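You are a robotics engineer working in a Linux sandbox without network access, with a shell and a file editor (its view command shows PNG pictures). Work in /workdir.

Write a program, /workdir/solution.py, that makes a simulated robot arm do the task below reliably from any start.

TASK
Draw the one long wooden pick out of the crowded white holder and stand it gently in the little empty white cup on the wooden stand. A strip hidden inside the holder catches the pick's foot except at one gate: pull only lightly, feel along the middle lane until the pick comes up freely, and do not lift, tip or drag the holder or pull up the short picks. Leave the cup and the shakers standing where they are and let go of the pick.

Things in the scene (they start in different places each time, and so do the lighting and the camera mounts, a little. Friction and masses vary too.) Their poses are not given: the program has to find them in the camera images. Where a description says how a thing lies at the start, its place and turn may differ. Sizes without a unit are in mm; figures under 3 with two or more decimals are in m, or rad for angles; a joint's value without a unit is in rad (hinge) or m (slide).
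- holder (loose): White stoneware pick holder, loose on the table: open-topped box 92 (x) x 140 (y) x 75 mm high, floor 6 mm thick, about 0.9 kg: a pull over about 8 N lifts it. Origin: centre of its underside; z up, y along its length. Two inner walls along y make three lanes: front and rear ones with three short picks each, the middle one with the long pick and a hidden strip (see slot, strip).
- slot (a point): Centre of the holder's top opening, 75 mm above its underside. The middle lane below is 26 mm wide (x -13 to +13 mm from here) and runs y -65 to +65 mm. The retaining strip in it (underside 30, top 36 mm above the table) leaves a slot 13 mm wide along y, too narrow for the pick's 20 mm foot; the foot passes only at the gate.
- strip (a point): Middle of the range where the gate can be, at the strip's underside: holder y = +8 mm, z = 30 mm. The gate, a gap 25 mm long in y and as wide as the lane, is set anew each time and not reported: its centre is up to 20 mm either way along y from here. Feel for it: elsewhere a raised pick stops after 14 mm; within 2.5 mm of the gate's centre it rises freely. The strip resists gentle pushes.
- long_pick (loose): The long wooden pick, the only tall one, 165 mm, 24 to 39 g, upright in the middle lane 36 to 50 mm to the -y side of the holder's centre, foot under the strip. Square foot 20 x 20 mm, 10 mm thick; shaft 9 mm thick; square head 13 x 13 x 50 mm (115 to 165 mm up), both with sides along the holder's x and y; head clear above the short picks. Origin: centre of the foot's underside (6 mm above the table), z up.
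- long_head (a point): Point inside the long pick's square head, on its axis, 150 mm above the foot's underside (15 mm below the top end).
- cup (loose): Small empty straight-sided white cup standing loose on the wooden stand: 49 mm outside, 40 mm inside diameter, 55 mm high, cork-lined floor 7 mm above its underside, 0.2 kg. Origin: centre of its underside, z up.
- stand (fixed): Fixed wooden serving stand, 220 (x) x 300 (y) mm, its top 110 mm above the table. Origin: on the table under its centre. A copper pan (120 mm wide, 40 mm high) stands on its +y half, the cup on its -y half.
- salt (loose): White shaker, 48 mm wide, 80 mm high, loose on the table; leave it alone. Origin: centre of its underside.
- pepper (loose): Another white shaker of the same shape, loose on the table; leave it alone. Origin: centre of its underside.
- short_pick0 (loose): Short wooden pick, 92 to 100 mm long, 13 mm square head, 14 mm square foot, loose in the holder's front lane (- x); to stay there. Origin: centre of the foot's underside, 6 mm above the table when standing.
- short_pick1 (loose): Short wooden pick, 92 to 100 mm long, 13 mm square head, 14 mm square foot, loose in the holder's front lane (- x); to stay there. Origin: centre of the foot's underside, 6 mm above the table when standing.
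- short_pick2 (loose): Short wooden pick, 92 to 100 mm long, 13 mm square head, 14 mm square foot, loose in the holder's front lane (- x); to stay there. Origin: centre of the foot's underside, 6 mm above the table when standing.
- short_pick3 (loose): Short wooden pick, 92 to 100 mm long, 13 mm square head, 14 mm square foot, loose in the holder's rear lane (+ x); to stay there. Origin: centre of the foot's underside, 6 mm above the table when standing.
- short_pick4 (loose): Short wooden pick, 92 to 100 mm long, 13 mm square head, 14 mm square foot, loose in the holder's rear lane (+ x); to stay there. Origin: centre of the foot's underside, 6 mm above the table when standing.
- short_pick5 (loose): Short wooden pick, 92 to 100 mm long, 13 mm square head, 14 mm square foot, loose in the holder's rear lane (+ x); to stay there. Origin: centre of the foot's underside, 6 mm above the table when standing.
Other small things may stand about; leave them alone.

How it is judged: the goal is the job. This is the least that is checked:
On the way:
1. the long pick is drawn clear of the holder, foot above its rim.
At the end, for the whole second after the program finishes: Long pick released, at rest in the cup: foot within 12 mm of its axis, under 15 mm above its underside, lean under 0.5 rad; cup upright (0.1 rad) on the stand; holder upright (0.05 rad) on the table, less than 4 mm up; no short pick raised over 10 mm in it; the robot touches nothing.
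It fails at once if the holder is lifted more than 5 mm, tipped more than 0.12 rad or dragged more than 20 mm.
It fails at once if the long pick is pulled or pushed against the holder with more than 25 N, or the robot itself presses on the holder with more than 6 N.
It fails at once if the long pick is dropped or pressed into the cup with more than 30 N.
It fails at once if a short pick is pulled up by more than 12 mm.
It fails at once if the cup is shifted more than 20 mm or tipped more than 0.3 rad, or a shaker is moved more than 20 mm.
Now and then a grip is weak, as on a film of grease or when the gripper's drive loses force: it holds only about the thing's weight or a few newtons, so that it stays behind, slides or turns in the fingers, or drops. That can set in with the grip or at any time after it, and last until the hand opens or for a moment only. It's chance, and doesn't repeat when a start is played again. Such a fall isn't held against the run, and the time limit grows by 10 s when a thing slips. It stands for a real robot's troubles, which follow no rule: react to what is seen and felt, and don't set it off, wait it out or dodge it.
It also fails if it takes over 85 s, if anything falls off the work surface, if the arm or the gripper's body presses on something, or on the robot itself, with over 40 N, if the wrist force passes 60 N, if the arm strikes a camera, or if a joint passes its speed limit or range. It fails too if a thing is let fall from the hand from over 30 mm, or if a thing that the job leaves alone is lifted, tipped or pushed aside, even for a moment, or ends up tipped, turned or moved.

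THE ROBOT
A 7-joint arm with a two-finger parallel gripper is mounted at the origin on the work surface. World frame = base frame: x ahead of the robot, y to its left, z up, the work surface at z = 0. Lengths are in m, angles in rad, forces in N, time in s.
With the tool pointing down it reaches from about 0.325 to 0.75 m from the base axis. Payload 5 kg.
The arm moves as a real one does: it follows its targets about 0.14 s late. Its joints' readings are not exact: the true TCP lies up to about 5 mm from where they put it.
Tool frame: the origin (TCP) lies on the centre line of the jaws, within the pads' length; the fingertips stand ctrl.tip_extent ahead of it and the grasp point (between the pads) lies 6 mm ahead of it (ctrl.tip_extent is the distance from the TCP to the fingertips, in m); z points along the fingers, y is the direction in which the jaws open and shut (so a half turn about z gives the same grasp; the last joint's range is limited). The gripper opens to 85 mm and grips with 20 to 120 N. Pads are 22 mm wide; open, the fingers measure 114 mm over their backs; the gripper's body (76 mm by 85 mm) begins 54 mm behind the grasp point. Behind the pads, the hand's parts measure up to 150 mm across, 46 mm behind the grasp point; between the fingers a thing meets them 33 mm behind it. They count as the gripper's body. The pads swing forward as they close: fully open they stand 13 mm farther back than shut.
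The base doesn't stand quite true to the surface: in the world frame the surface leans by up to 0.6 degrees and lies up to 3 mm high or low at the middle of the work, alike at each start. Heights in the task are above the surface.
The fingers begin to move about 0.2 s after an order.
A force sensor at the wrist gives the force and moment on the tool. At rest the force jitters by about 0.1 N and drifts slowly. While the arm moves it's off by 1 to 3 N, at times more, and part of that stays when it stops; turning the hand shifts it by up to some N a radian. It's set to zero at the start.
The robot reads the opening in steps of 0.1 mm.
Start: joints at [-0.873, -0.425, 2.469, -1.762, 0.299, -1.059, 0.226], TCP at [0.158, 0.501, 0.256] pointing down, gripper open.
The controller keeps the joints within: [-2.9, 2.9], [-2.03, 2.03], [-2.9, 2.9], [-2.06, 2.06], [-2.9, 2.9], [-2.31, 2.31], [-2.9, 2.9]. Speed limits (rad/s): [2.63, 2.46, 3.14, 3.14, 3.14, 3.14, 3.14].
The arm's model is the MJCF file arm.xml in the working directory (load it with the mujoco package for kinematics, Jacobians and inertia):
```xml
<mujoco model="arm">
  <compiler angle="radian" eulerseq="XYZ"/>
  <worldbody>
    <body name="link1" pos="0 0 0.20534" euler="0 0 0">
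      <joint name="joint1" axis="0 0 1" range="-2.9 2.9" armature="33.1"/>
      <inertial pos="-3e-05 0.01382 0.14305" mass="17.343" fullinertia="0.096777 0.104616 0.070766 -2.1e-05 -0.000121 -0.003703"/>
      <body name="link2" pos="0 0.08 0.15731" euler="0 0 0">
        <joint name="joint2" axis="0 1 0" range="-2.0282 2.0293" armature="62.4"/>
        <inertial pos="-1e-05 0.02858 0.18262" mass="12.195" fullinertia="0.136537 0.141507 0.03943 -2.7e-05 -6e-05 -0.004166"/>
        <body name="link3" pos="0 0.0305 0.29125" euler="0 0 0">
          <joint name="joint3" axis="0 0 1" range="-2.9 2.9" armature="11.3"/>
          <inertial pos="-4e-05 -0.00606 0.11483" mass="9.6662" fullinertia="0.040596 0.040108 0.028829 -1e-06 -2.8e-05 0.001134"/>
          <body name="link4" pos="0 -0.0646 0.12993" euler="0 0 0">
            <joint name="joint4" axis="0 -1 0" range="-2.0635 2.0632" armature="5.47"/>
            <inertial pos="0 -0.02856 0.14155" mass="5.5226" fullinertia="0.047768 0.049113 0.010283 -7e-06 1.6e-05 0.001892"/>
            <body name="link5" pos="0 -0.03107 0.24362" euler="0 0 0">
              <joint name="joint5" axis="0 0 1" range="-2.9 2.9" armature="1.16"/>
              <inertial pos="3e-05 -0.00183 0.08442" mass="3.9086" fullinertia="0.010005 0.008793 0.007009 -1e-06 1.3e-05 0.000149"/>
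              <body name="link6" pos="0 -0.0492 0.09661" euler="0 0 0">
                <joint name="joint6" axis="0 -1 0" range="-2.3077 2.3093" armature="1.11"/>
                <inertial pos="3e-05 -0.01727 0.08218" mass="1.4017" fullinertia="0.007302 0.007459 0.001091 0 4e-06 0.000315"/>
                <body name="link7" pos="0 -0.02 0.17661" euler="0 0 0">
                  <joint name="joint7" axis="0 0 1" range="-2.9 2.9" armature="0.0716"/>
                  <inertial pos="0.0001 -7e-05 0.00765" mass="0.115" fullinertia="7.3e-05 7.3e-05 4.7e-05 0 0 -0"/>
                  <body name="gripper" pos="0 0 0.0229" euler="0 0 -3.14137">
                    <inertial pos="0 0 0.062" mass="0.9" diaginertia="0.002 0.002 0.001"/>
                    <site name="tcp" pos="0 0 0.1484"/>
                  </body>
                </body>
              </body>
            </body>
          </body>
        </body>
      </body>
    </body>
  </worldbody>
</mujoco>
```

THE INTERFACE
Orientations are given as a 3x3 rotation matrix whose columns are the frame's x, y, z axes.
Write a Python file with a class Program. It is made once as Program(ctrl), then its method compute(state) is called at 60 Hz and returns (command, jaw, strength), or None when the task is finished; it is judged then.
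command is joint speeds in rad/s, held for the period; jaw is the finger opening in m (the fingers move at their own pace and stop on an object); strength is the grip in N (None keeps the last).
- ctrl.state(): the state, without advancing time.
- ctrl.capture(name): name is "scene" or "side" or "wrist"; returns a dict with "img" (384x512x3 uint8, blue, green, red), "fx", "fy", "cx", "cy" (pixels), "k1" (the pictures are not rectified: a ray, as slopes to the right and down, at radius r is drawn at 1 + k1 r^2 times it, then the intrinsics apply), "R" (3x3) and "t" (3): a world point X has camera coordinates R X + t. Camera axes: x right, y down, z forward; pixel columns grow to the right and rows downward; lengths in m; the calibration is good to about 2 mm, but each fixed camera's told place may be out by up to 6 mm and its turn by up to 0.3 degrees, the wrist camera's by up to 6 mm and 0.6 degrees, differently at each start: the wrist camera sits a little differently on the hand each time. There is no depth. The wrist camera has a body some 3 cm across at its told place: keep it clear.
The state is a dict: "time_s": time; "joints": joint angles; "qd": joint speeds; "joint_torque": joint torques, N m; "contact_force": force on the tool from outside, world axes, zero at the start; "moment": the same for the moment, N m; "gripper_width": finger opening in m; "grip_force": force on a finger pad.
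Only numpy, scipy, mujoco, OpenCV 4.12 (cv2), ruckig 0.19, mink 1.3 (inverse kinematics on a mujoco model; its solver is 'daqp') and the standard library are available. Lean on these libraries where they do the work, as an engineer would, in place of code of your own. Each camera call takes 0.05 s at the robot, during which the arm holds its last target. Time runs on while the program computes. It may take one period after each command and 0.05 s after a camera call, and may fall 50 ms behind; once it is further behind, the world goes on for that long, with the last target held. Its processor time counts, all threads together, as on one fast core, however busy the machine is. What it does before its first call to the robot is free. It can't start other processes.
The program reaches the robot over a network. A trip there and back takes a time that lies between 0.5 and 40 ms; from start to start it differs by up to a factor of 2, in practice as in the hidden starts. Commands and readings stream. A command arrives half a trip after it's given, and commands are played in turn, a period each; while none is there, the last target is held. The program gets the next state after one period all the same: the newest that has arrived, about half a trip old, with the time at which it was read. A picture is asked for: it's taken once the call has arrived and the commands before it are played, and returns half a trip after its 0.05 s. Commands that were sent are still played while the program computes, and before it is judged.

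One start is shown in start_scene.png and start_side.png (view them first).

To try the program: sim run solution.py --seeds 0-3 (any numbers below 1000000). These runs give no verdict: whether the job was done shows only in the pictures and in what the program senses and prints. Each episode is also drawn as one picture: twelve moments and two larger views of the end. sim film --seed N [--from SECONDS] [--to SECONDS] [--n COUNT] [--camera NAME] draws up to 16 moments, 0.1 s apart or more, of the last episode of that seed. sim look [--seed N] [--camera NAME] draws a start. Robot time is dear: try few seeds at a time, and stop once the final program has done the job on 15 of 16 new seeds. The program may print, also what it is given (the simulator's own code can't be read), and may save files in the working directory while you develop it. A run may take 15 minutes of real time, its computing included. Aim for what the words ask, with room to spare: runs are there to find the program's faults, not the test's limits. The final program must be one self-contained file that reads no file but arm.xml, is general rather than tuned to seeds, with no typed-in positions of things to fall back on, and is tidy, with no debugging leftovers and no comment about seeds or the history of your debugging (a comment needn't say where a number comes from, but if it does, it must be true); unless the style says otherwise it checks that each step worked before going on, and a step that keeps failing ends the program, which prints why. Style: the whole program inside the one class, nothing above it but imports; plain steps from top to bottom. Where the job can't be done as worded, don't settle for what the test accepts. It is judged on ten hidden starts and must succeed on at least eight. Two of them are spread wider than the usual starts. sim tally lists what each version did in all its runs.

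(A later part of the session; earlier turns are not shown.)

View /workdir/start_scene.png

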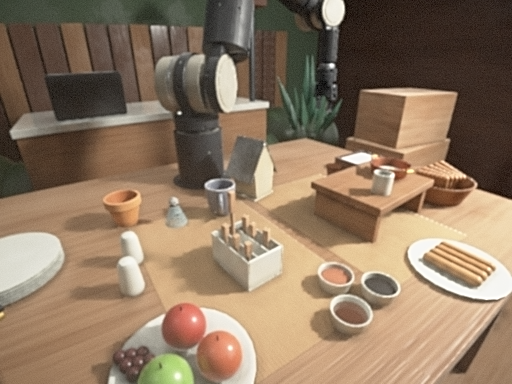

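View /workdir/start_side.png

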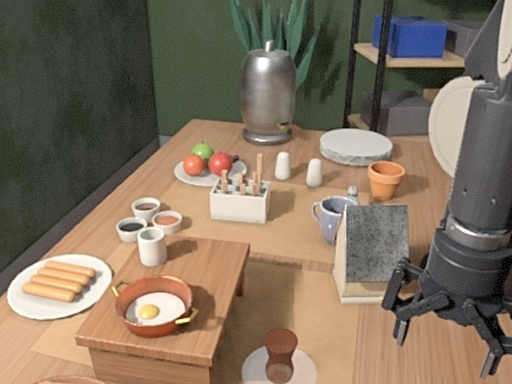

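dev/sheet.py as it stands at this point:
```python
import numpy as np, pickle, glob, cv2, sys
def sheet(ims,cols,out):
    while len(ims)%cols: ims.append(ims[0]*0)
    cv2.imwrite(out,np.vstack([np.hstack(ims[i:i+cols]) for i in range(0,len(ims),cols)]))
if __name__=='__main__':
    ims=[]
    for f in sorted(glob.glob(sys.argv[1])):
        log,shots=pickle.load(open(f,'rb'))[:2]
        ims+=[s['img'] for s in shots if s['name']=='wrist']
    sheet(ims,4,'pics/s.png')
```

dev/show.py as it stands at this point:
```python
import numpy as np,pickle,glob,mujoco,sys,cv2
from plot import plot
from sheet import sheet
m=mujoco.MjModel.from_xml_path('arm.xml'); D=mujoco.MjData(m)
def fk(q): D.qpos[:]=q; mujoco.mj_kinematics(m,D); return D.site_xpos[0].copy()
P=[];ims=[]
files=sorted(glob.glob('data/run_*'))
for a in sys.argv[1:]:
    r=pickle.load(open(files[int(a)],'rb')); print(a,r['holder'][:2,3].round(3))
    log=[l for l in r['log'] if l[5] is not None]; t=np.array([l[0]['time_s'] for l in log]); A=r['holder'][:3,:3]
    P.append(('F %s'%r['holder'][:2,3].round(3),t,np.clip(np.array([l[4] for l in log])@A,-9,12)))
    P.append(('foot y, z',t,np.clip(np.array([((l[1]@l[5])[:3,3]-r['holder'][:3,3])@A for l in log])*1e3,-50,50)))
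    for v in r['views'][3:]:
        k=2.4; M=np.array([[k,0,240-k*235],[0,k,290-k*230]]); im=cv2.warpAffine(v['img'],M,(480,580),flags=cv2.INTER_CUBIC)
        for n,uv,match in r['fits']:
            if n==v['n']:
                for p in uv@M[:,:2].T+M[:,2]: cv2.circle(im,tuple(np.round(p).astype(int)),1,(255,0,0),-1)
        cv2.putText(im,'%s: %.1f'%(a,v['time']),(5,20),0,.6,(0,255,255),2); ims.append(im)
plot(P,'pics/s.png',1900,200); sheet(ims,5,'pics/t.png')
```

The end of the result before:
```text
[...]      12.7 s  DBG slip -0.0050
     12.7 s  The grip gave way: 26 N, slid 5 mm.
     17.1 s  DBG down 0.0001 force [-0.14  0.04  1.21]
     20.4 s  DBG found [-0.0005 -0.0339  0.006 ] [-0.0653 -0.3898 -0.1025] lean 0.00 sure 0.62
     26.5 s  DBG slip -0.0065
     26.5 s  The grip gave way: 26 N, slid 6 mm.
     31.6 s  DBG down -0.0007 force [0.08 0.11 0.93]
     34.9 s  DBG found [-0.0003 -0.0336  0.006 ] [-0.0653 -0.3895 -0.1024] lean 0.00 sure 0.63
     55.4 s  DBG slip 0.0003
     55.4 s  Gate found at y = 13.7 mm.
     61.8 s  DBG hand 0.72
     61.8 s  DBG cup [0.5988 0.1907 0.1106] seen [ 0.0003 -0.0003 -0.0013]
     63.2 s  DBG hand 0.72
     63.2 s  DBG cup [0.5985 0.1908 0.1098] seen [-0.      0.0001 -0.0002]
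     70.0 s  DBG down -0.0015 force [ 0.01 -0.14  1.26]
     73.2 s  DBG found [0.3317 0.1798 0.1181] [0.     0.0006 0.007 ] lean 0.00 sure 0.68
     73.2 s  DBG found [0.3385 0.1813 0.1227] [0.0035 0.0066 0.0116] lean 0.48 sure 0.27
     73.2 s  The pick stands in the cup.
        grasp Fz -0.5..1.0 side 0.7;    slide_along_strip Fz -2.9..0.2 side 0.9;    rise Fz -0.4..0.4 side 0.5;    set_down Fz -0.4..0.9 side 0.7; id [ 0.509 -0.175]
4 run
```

```bash
cd /workdir; python - <<'E'
import pickle,glob
for i,f in enumerate(sorted(glob.glob('data/run_*'))[-5:]): print(i-5,pickle.load(open(f,'rb'))['holder'][:2,3])
E
cat > dev/full.py <<'E'
import numpy as np,pickle,glob,sys,cv2
from sheet import sheet
r=pickle.load(open(sorted(glob.glob('data/run_*'))[int(sys.argv[1])],'rb')); ims=[]
for v in r['views'][int(sys.argv[2]):int(sys.argv[3])]:
    im=cv2.resize(v['img'],None,fx=1.5,fy=1.5,interpolation=cv2.INTER_CUBIC); F=[f for f in r['fits'] if f[0]==v['n']][-2:]
    for n,uv,m in F:
        for p in (uv+.5)*1.5-.5: im[int(np.clip(round(p[1]),0,575)),int(np.clip(round(p[0]),0,767))]=(255,0,0)
    cv2.putText(im,'%.1f'%v['time'],(5,20),0,.6,(0,255,255),2); ims.append(im)
sheet(ims,3,sys.argv[4])
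E
python dev/full.py -4 1 10 pics/u.png; python dev/show.py -1
```

View /workdir/pics/u.png

View /workdir/pics/t.png

```text
-5 [ 0.52294236 -0.17980743]
-4 [ 0.40937568 -0.26291304]
-3 [ 0.49277206 -0.05081361]
-2 [ 0.53884535 -0.22704749]
-1 [ 0.50885361 -0.17525433]
-1 [ 0.509 -0.175]
```

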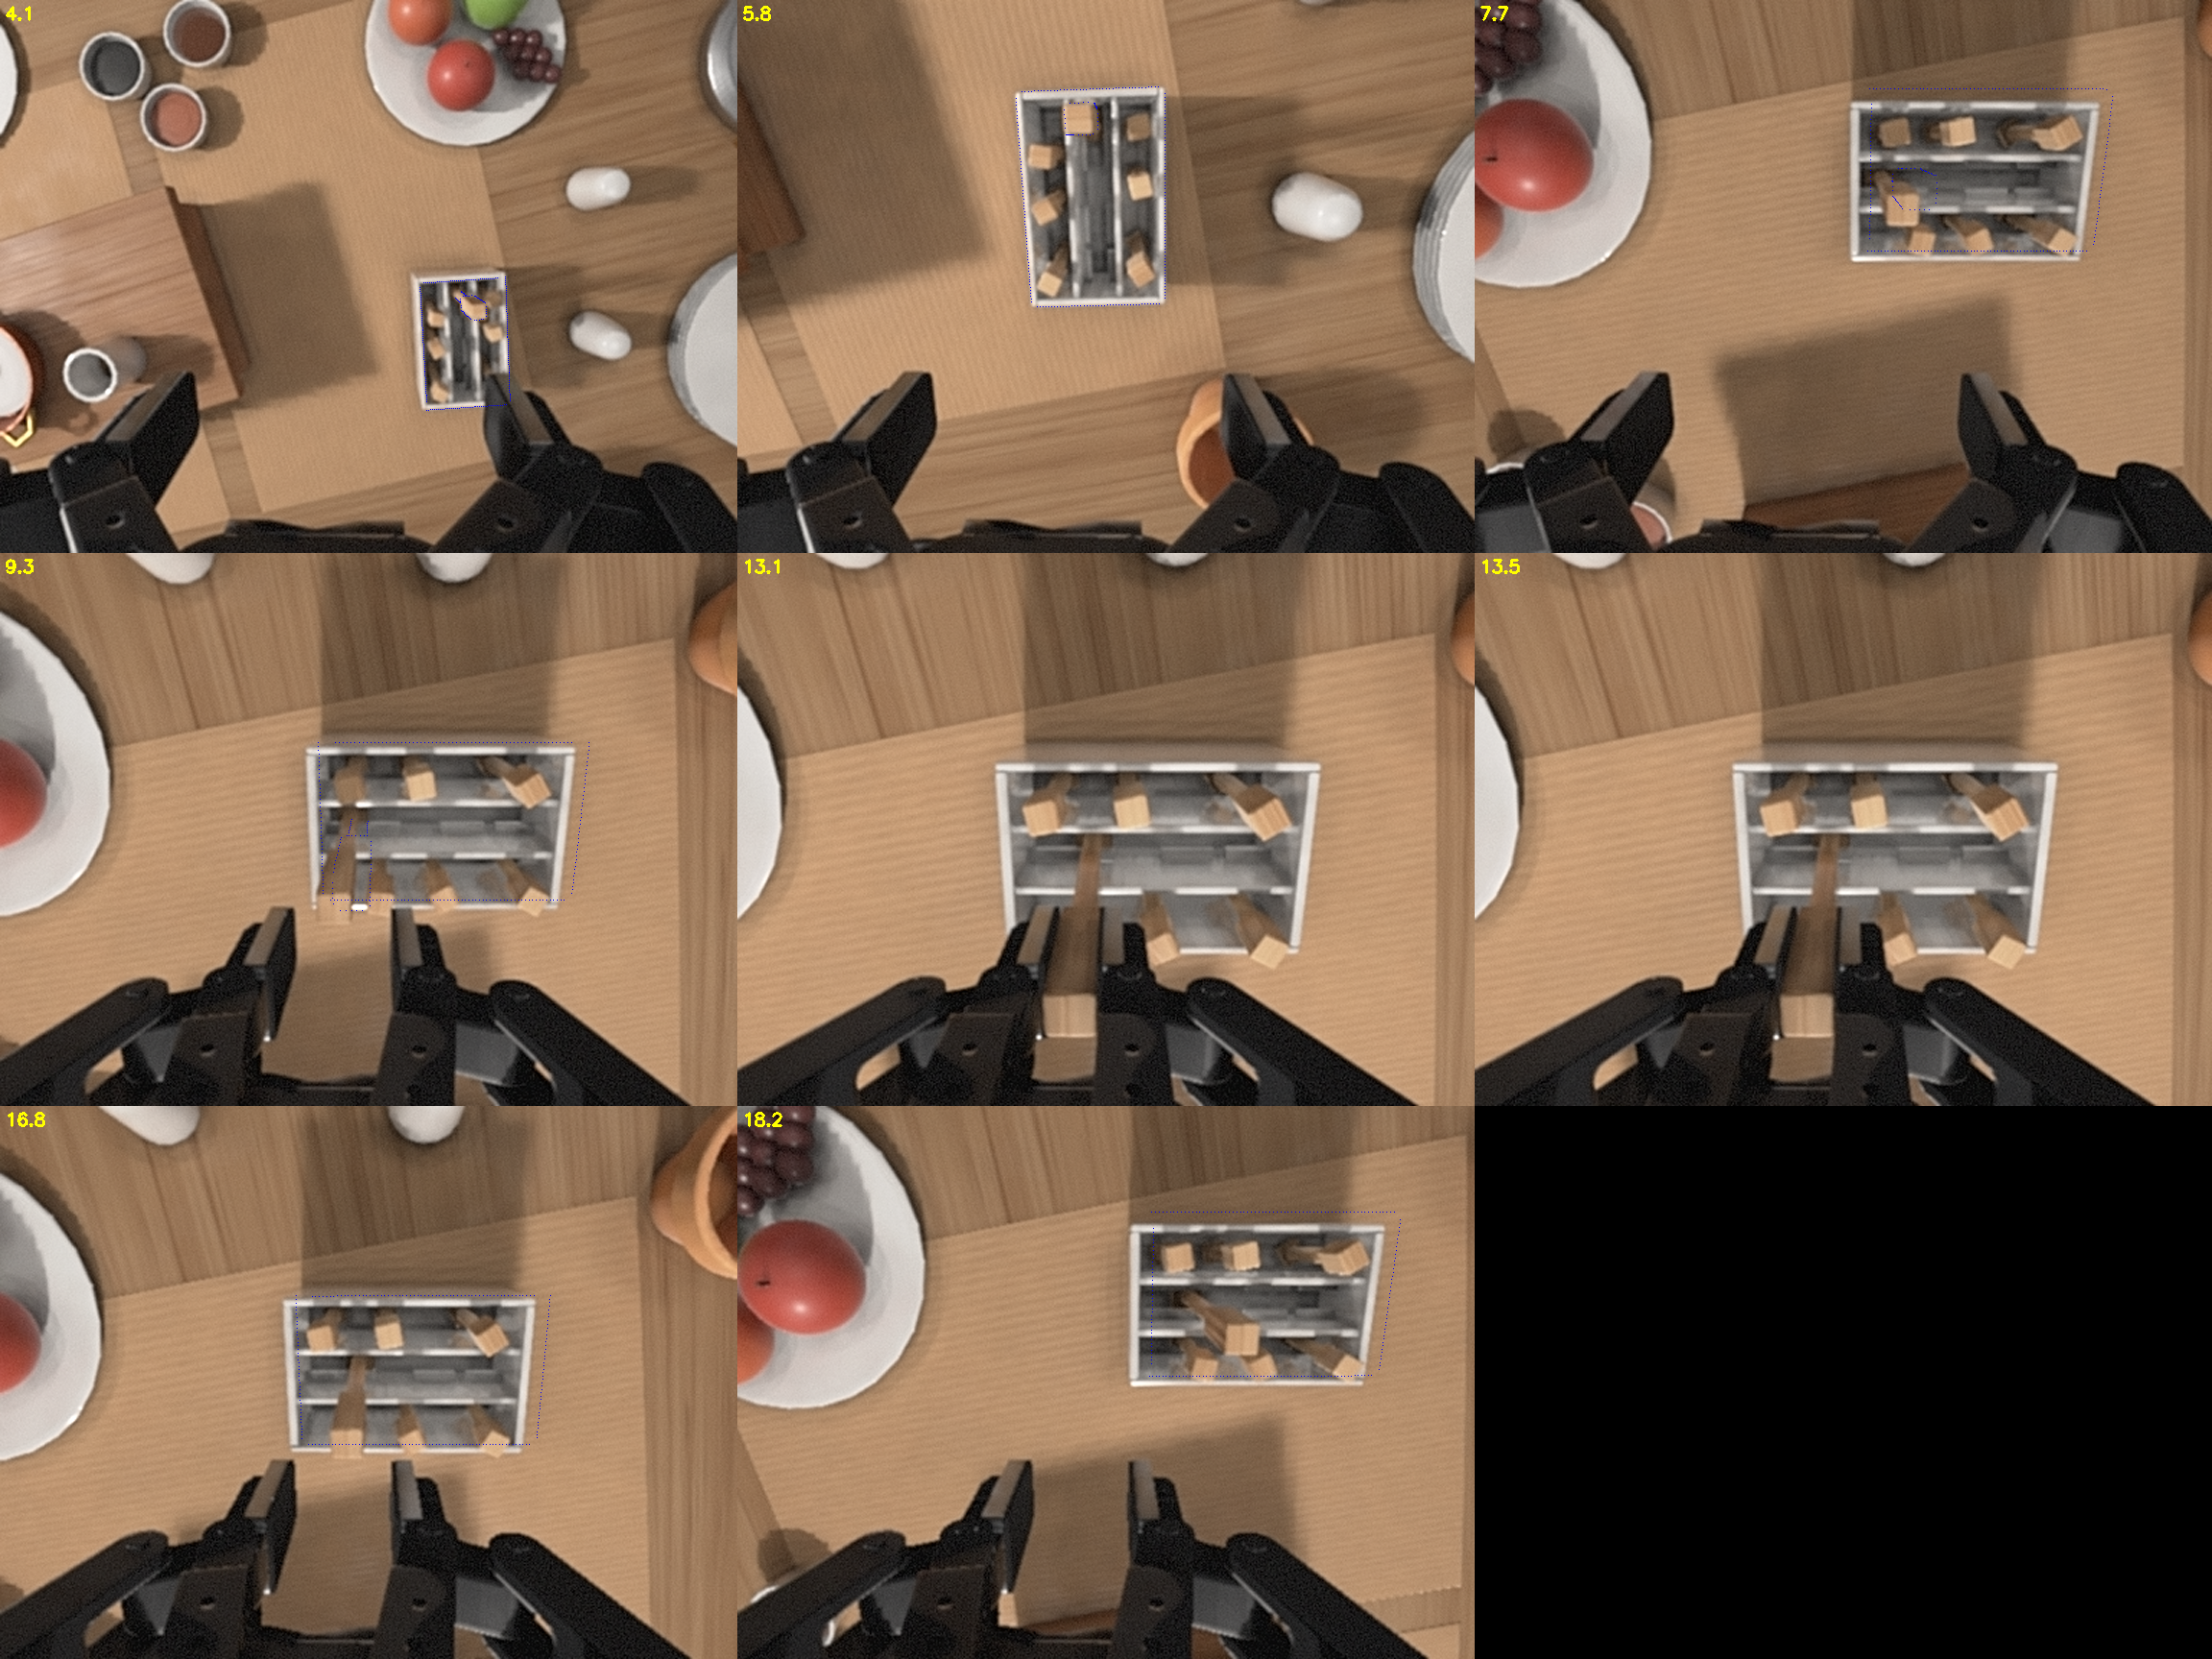

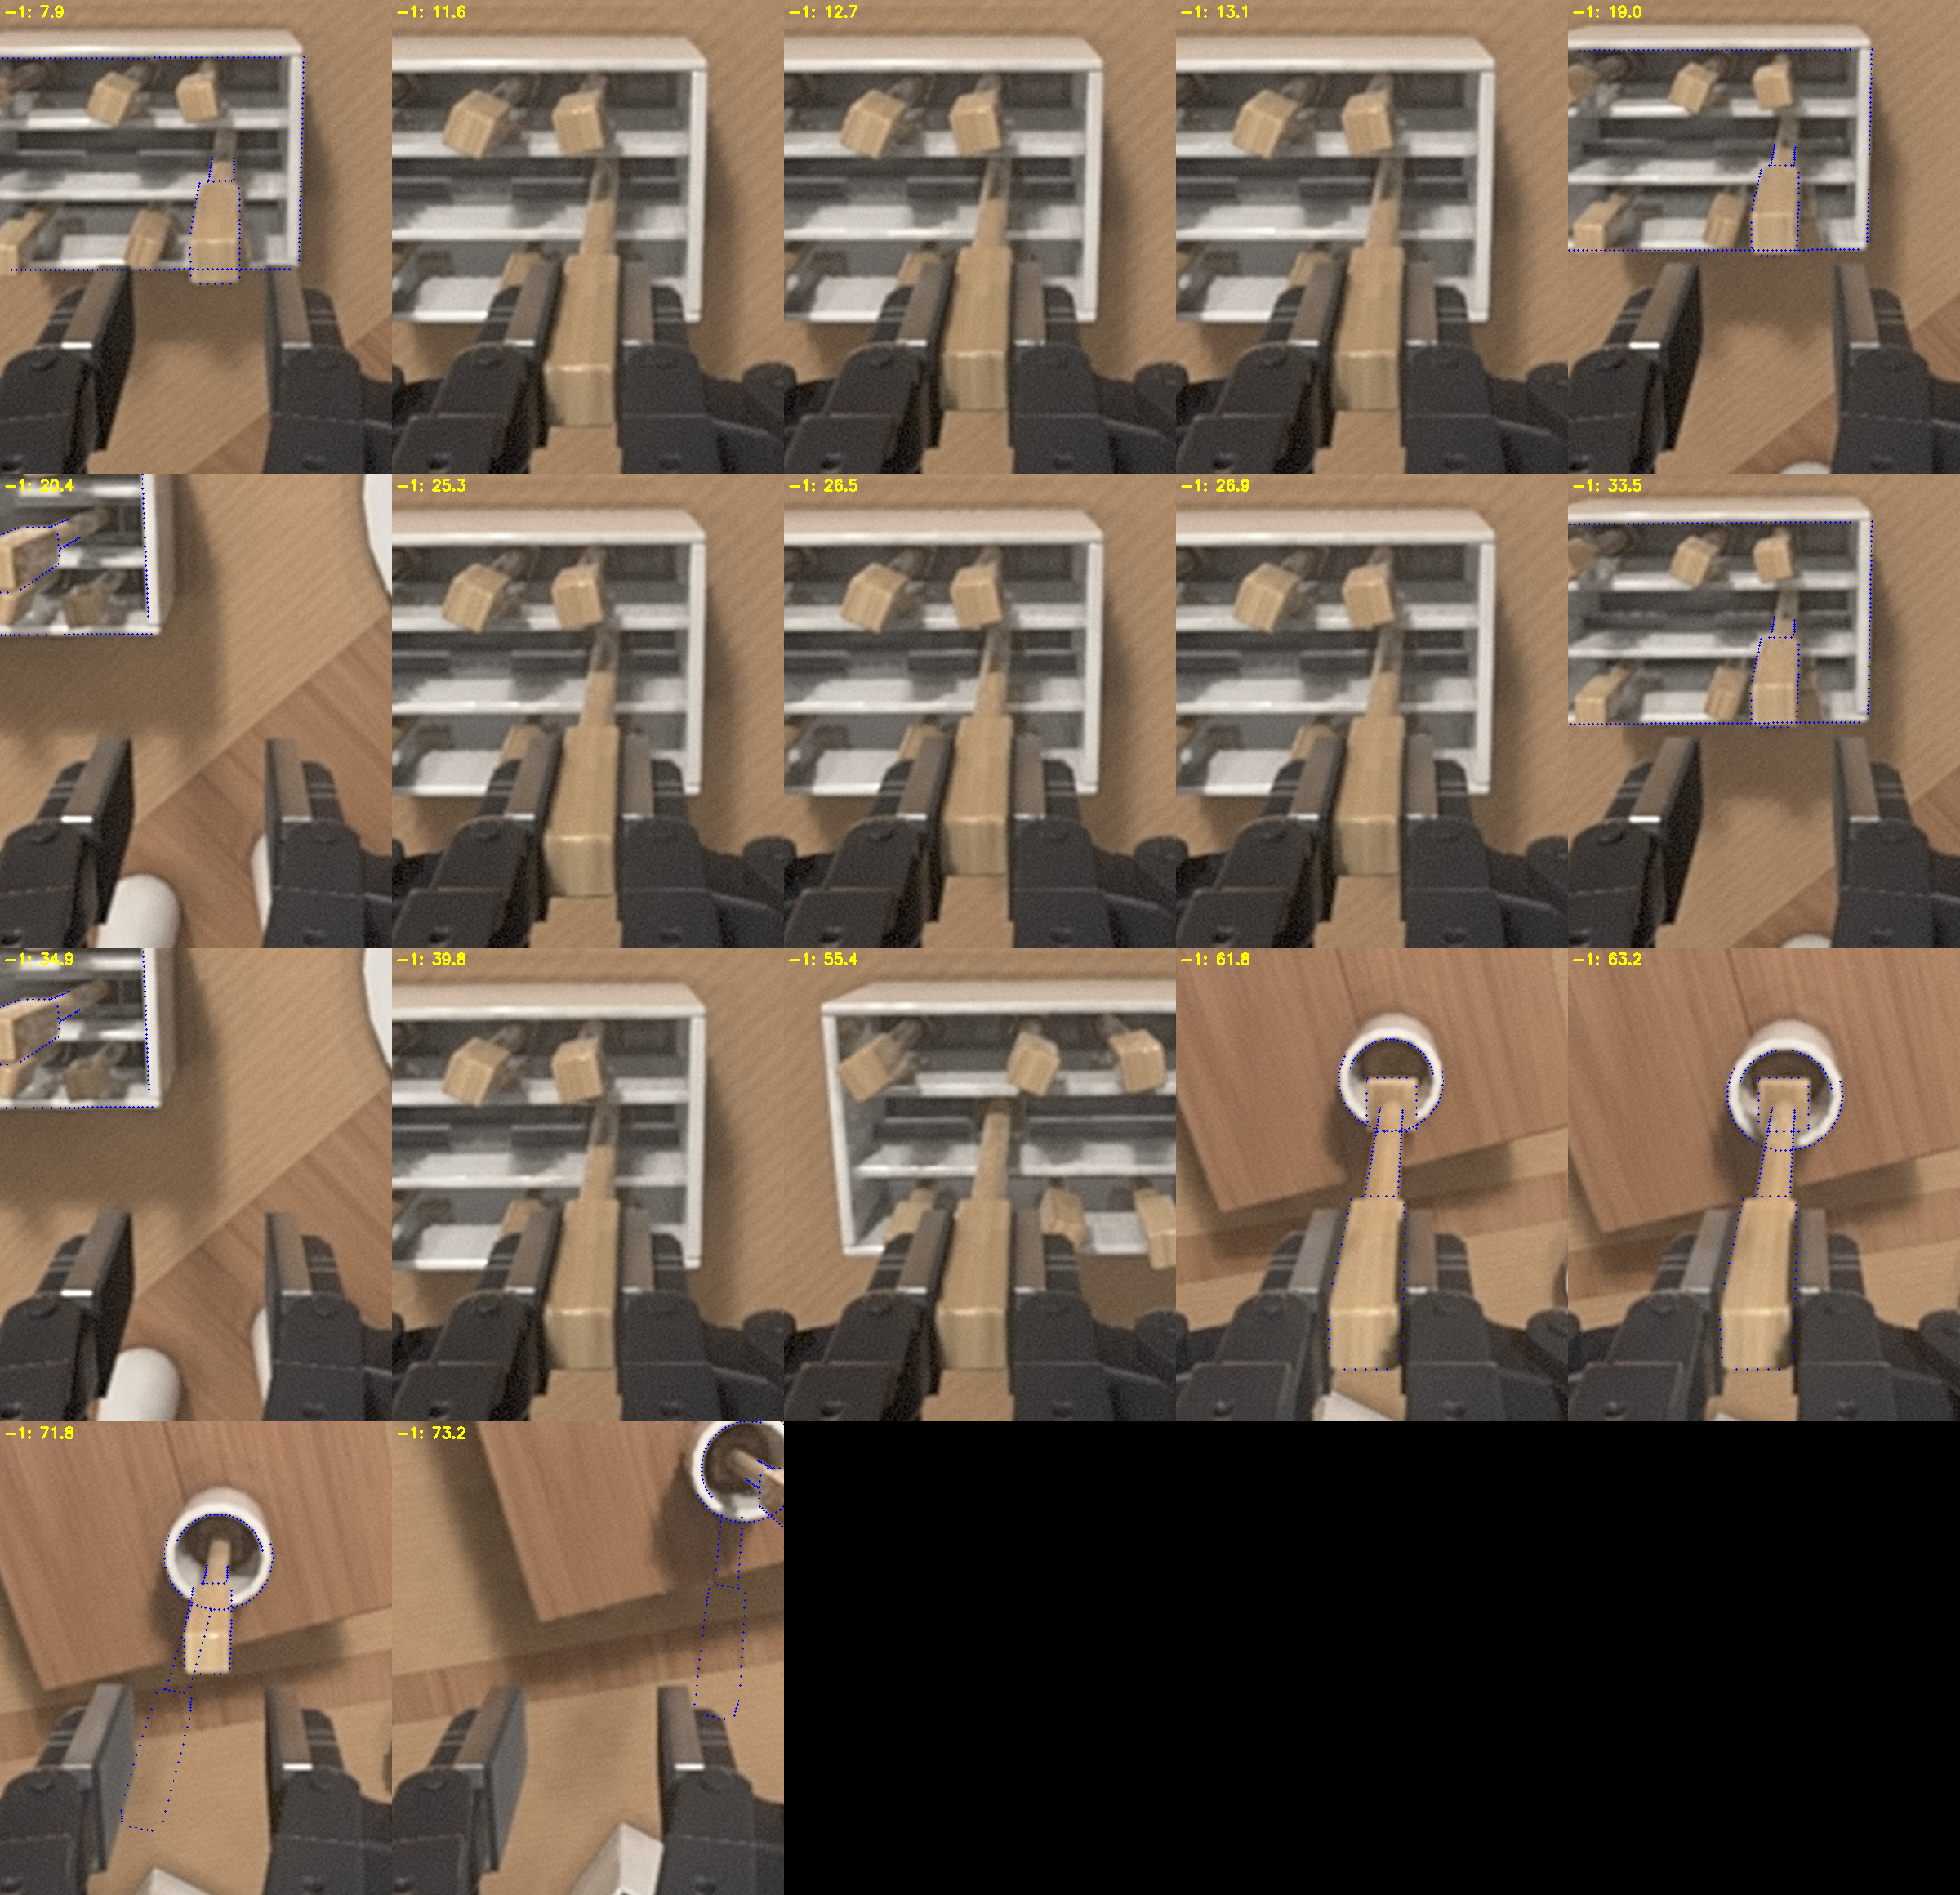

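```bash
cd /workdir; python - <<'E'
import pickle,glob,numpy as np
F=sorted(glob.glob('data/run_*'))
for i,W in ((-1,[(9.7,10.4),(11.5,12.8),(25.4,26.5)]),(-5,[(11,11.7),(13.1,13.8),(15.2,15.9)])):
    r=pickle.load(open(F[i],'rb'))
    for a,b in W:
        print()
        for l in [l for l in r['log'] if a<l[0]['time_s']<b][::3]: print('%.2f'%l[0]['time_s'],l[3][-1],l[4].round(1),'%.1f %.2f'%(l[0]['grip_force'],l[0]['gripper_width']*1e3),'%.4f'%l[1][2,3])
E
```

```text

9.72 grasp [-0.2  0.2 -0. ] 0.0 17.88 0.1595
9.77 grasp [0.1 0.  0.3] 25.3 12.66 0.1598
9.82 grasp [-0.   0.1 -0. ] 25.2 12.66 0.1600
9.87 grasp [-0.1  0.2 -0.4] 25.2 12.66 0.1603
9.92 grasp [-0.2  0.2 -0.4] 25.2 12.66 0.1605
9.97 grasp [-0.2  0.1 -0.4] 25.2 12.66 0.1608
10.02 grasp [-0.1  0.1 -0.3] 25.2 12.66 0.1610
10.07 move [-0.1  0.1 -0.4] 25.2 12.66 0.1612
10.12 move [ 0.   0.2 -0.3] 25.2 12.66 0.1612
10.17 move [ 0.   0.2 -0.3] 25.2 12.66 0.1613
10.22 move [-0.1  0.3 -0.3] 25.2 12.66 0.1614
10.27 move [-0.1  0.2 -0.2] 25.2 12.66 0.1615
10.32 move [-0.1  0.2 -0.3] 25.2 12.66 0.1618
10.37 move [-0.   0.1 -0.5] 25.2 12.66 0.1623

11.52 wait [-0.1  0.  -0.6] 25.2 12.66 0.1718
11.57 wait [-0.1  0.1 -0.4] 25.2 12.66 0.1718
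11.62 slide_along_strip [0. 0. 0.] 25.2 12.66 0.1718
11.75 slide_along_strip [-0.1  0.   0. ] 25.2 12.66 0.1718
11.80 slide_along_strip [-0.1  0.   0.1] 25.2 12.66 0.1718
11.85 slide_along_strip [-0. -0. -0.] 25.2 12.66 0.1719
11.90 slide_along_strip [-0.  -0.  -0.1] 25.2 12.66 0.1719
11.95 slide_along_strip [-0.1  0.   0.1] 25.2 12.66 0.1719
12.00 slide_along_strip [-0.   0.  -0.1] 25.2 12.66 0.1719
12.05 slide_along_strip [-0.1  0.1 -0.1] 25.2 12.66 0.1719
12.10 slide_along_strip [-0.1 -0.1 -0. ] 25.2 12.66 0.1719
12.15 slide_along_strip [-0.1  0.  -0. ] 25.2 12.66 0.1719
12.20 slide_along_strip [ 0. -0. -0.] 25.2 12.66 0.1720
12.25 slide_along_strip [ 0.1  0.  -0.1] 25.2 12.66 0.1720
12.30 slide_along_strip [0.1 0.1 0.1] 25.2 12.66 0.1720
12.35 wait [0.  0.  0.1] 6.0 12.96 0.1720
12.40 wait [-0.1  0.   0.1] 2.1 12.96 0.1720
12.45 wait [-0.1 -0.1  0.2] 26.4 12.52 0.1720
12.50 wait [ 0.  -0.1  0.1] 26.2 12.52 0.1720
12.55 wait [0.2 0.1 0.1] 26.2 12.52 0.1720
12.60 wait [ 0.1 -0.   0.1] 26.2 12.52 0.1720
12.65 wait [ 0.  -0.1  0.2] 26.2 12.52 0.1720
12.78 wait [ 0.1 -0.1  0.1] 26.2 12.52 0.1720

25.43 slide_along_strip [ 0. -0.  0.] 25.0 12.66 0.1721
25.48 slide_along_strip [0.  0.  0.2] 25.0 12.66 0.1721
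25.52 slide_along_strip [-0. -0.  0.] 25.0 12.66 0.1721
25.57 slide_along_strip [ 0.1 -0.  -0. ] 25.0 12.66 0.1721
25.62 slide_along_strip [ 0.1 -0.  -0.1] 25.0 12.66 0.1721
25.68 slide_along_strip [-0.  -0.1 -0. ] 25.0 12.66 0.1721
25.73 slide_along_strip [-0.1 -0.  -0. ] 25.0 12.66 0.1722
25.77 slide_along_strip [-0.  0. -0.] 25.0 12.66 0.1722
25.82 slide_along_strip [-0.2  0.   0. ] 25.0 12.66 0.1722
25.88 slide_along_strip [-0.   0.1  0.2] 25.0 12.66 0.1722
25.93 slide_along_strip [ 0.  -0.1 -0. ] 25.0 12.66 0.1722
25.98 slide_along_strip [ 0.   0.  -0.1] 25.0 12.66 0.1722
26.02 slide_along_strip [-0.1 -0.1  0.1] 25.0 12.66 0.1722
26.07 slide_along_strip [-0.1 -0.1  0. ] 25.0 12.66 0.1723
26.12 slide_along_strip [ 0.1 -0.1  0.1] 24.9 12.66 0.1723
26.18 wait [-0.  -0.2  0.1] 6.0 12.96 0.1723
26.23 wait [ 0.1 -0.1  0.2] 2.5 12.96 0.1723
26.27 wait [ 0.2 -0.   0.1] 2.0 12.96 0.1723
26.32 wait [ 0.1 -0.  -0. ] 26.4 12.52 0.1723
26.38 wait [ 0.1 -0.2  0.1] 26.4 12.52 0.1723
26.43 wait [ 0.1 -0.1  0.1] 26.4 12.52 0.1723
26.48 wait [-0.  -0.2  0. ] 26.4 12.52 0.1723

11.02 grasp [0.6 0.6 0.2] 0.0 29.95 0.1567
11.07 grasp [0.7 0.5 0.2] 0.0 29.95 0.1570
11.12 grasp [0.6 0.5 0.3] 0.0 29.95 0.1572
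11.17 grasp [0.7 0.6 0.1] 0.0 25.33 0.1575
11.22 grasp [0.6 0.6 0.1] 0.0 17.88 0.1577
11.27 grasp [0.8 0.5 0.5] 25.1 12.66 0.1580
11.32 grasp [ 0.8  0.4 -0.1] 25.1 12.66 0.1582
11.37 grasp [ 0.6  0.5 -0.2] 25.1 12.66 0.1585
11.42 grasp [ 0.6  0.5 -0.3] 25.1 12.66 0.1587
11.47 grasp [ 0.8  0.6 -0.4] 25.1 12.66 0.1590
11.52 grasp [ 0.7  0.5 -0.4] 11.4 12.81 0.1592
11.57 move [ 0.9  0.6 -0.4] 8.7 12.81 0.1594
11.62 move [ 0.8  0.4 -0.4] 8.3 12.81 0.1594
11.67 move [ 0.8  0.6 -0.3] 8.3 12.81 0.1594

13.12 grasp [0.7 0.5 0.1] 0.0 29.95 0.1567
13.17 grasp [0.8 0.6 0.1] 0.0 29.95 0.1569
13.22 grasp [0.6 0.4 0.2] 0.0 29.95 0.1571
13.27 grasp [0.7 0.5 0. ] 0.0 27.56 0.1574
13.32 grasp [0.9 0.5 0.2] 0.0 20.41 0.1576
13.37 grasp [0.7 0.7 0.2] 0.8 12.96 0.1579
13.42 grasp [1.  0.5 1.3] 25.3 12.66 0.1581
13.47 grasp [0.9 0.4 0. ] 25.2 12.66 0.1584
13.52 grasp [ 0.8  0.4 -0.2] 25.2 12.66 0.1586
13.57 grasp [ 0.7  0.6 -0.3] 25.2 12.66 0.1589
13.62 grasp [ 0.7  0.5 -0.2] 19.7 12.66 0.1591
13.67 grasp [ 0.6  0.5 -0.4] 9.2 12.81 0.1594
13.72 move [ 0.7  0.6 -0.4] 8.3 12.81 0.1594
13.77 move [ 0.7  0.7 -0.5] 8.2 12.81 0.1594

15.22 grasp [ 0.6  0.7 -0. ] 0.0 29.95 0.1566
15.27 grasp [ 0.7  0.7 -0.1] 0.0 29.95 0.1568
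15.32 grasp [ 0.7  0.7 -0.2] 0.0 29.95 0.1571
15.37 grasp [ 0.8  0.5 -0.1] 0.0 29.50 0.1573
15.42 grasp [ 0.7  0.7 -0.2] 0.0 22.95 0.1576
15.47 grasp [ 0.7  0.6 -0.1] 0.0 15.50 0.1578
15.52 grasp [1.1 0.6 2.2] 25.6 12.66 0.1581
15.57 grasp [0.9 0.6 0.3] 25.1 12.66 0.1583
15.62 grasp [ 0.7  0.5 -0.3] 25.1 12.66 0.1586
15.67 grasp [ 0.7  0.5 -0.4] 25.1 12.66 0.1588
15.72 grasp [ 0.7  0.5 -0.5] 25.1 12.66 0.1591
15.77 grasp [ 0.8  0.5 -0.3] 25.1 12.66 0.1593
15.82 move [ 0.8  0.5 -0.5] 25.1 12.66 0.1594
15.87 move [ 0.9  0.5 -0.5] 25.1 12.66 0.1594
```

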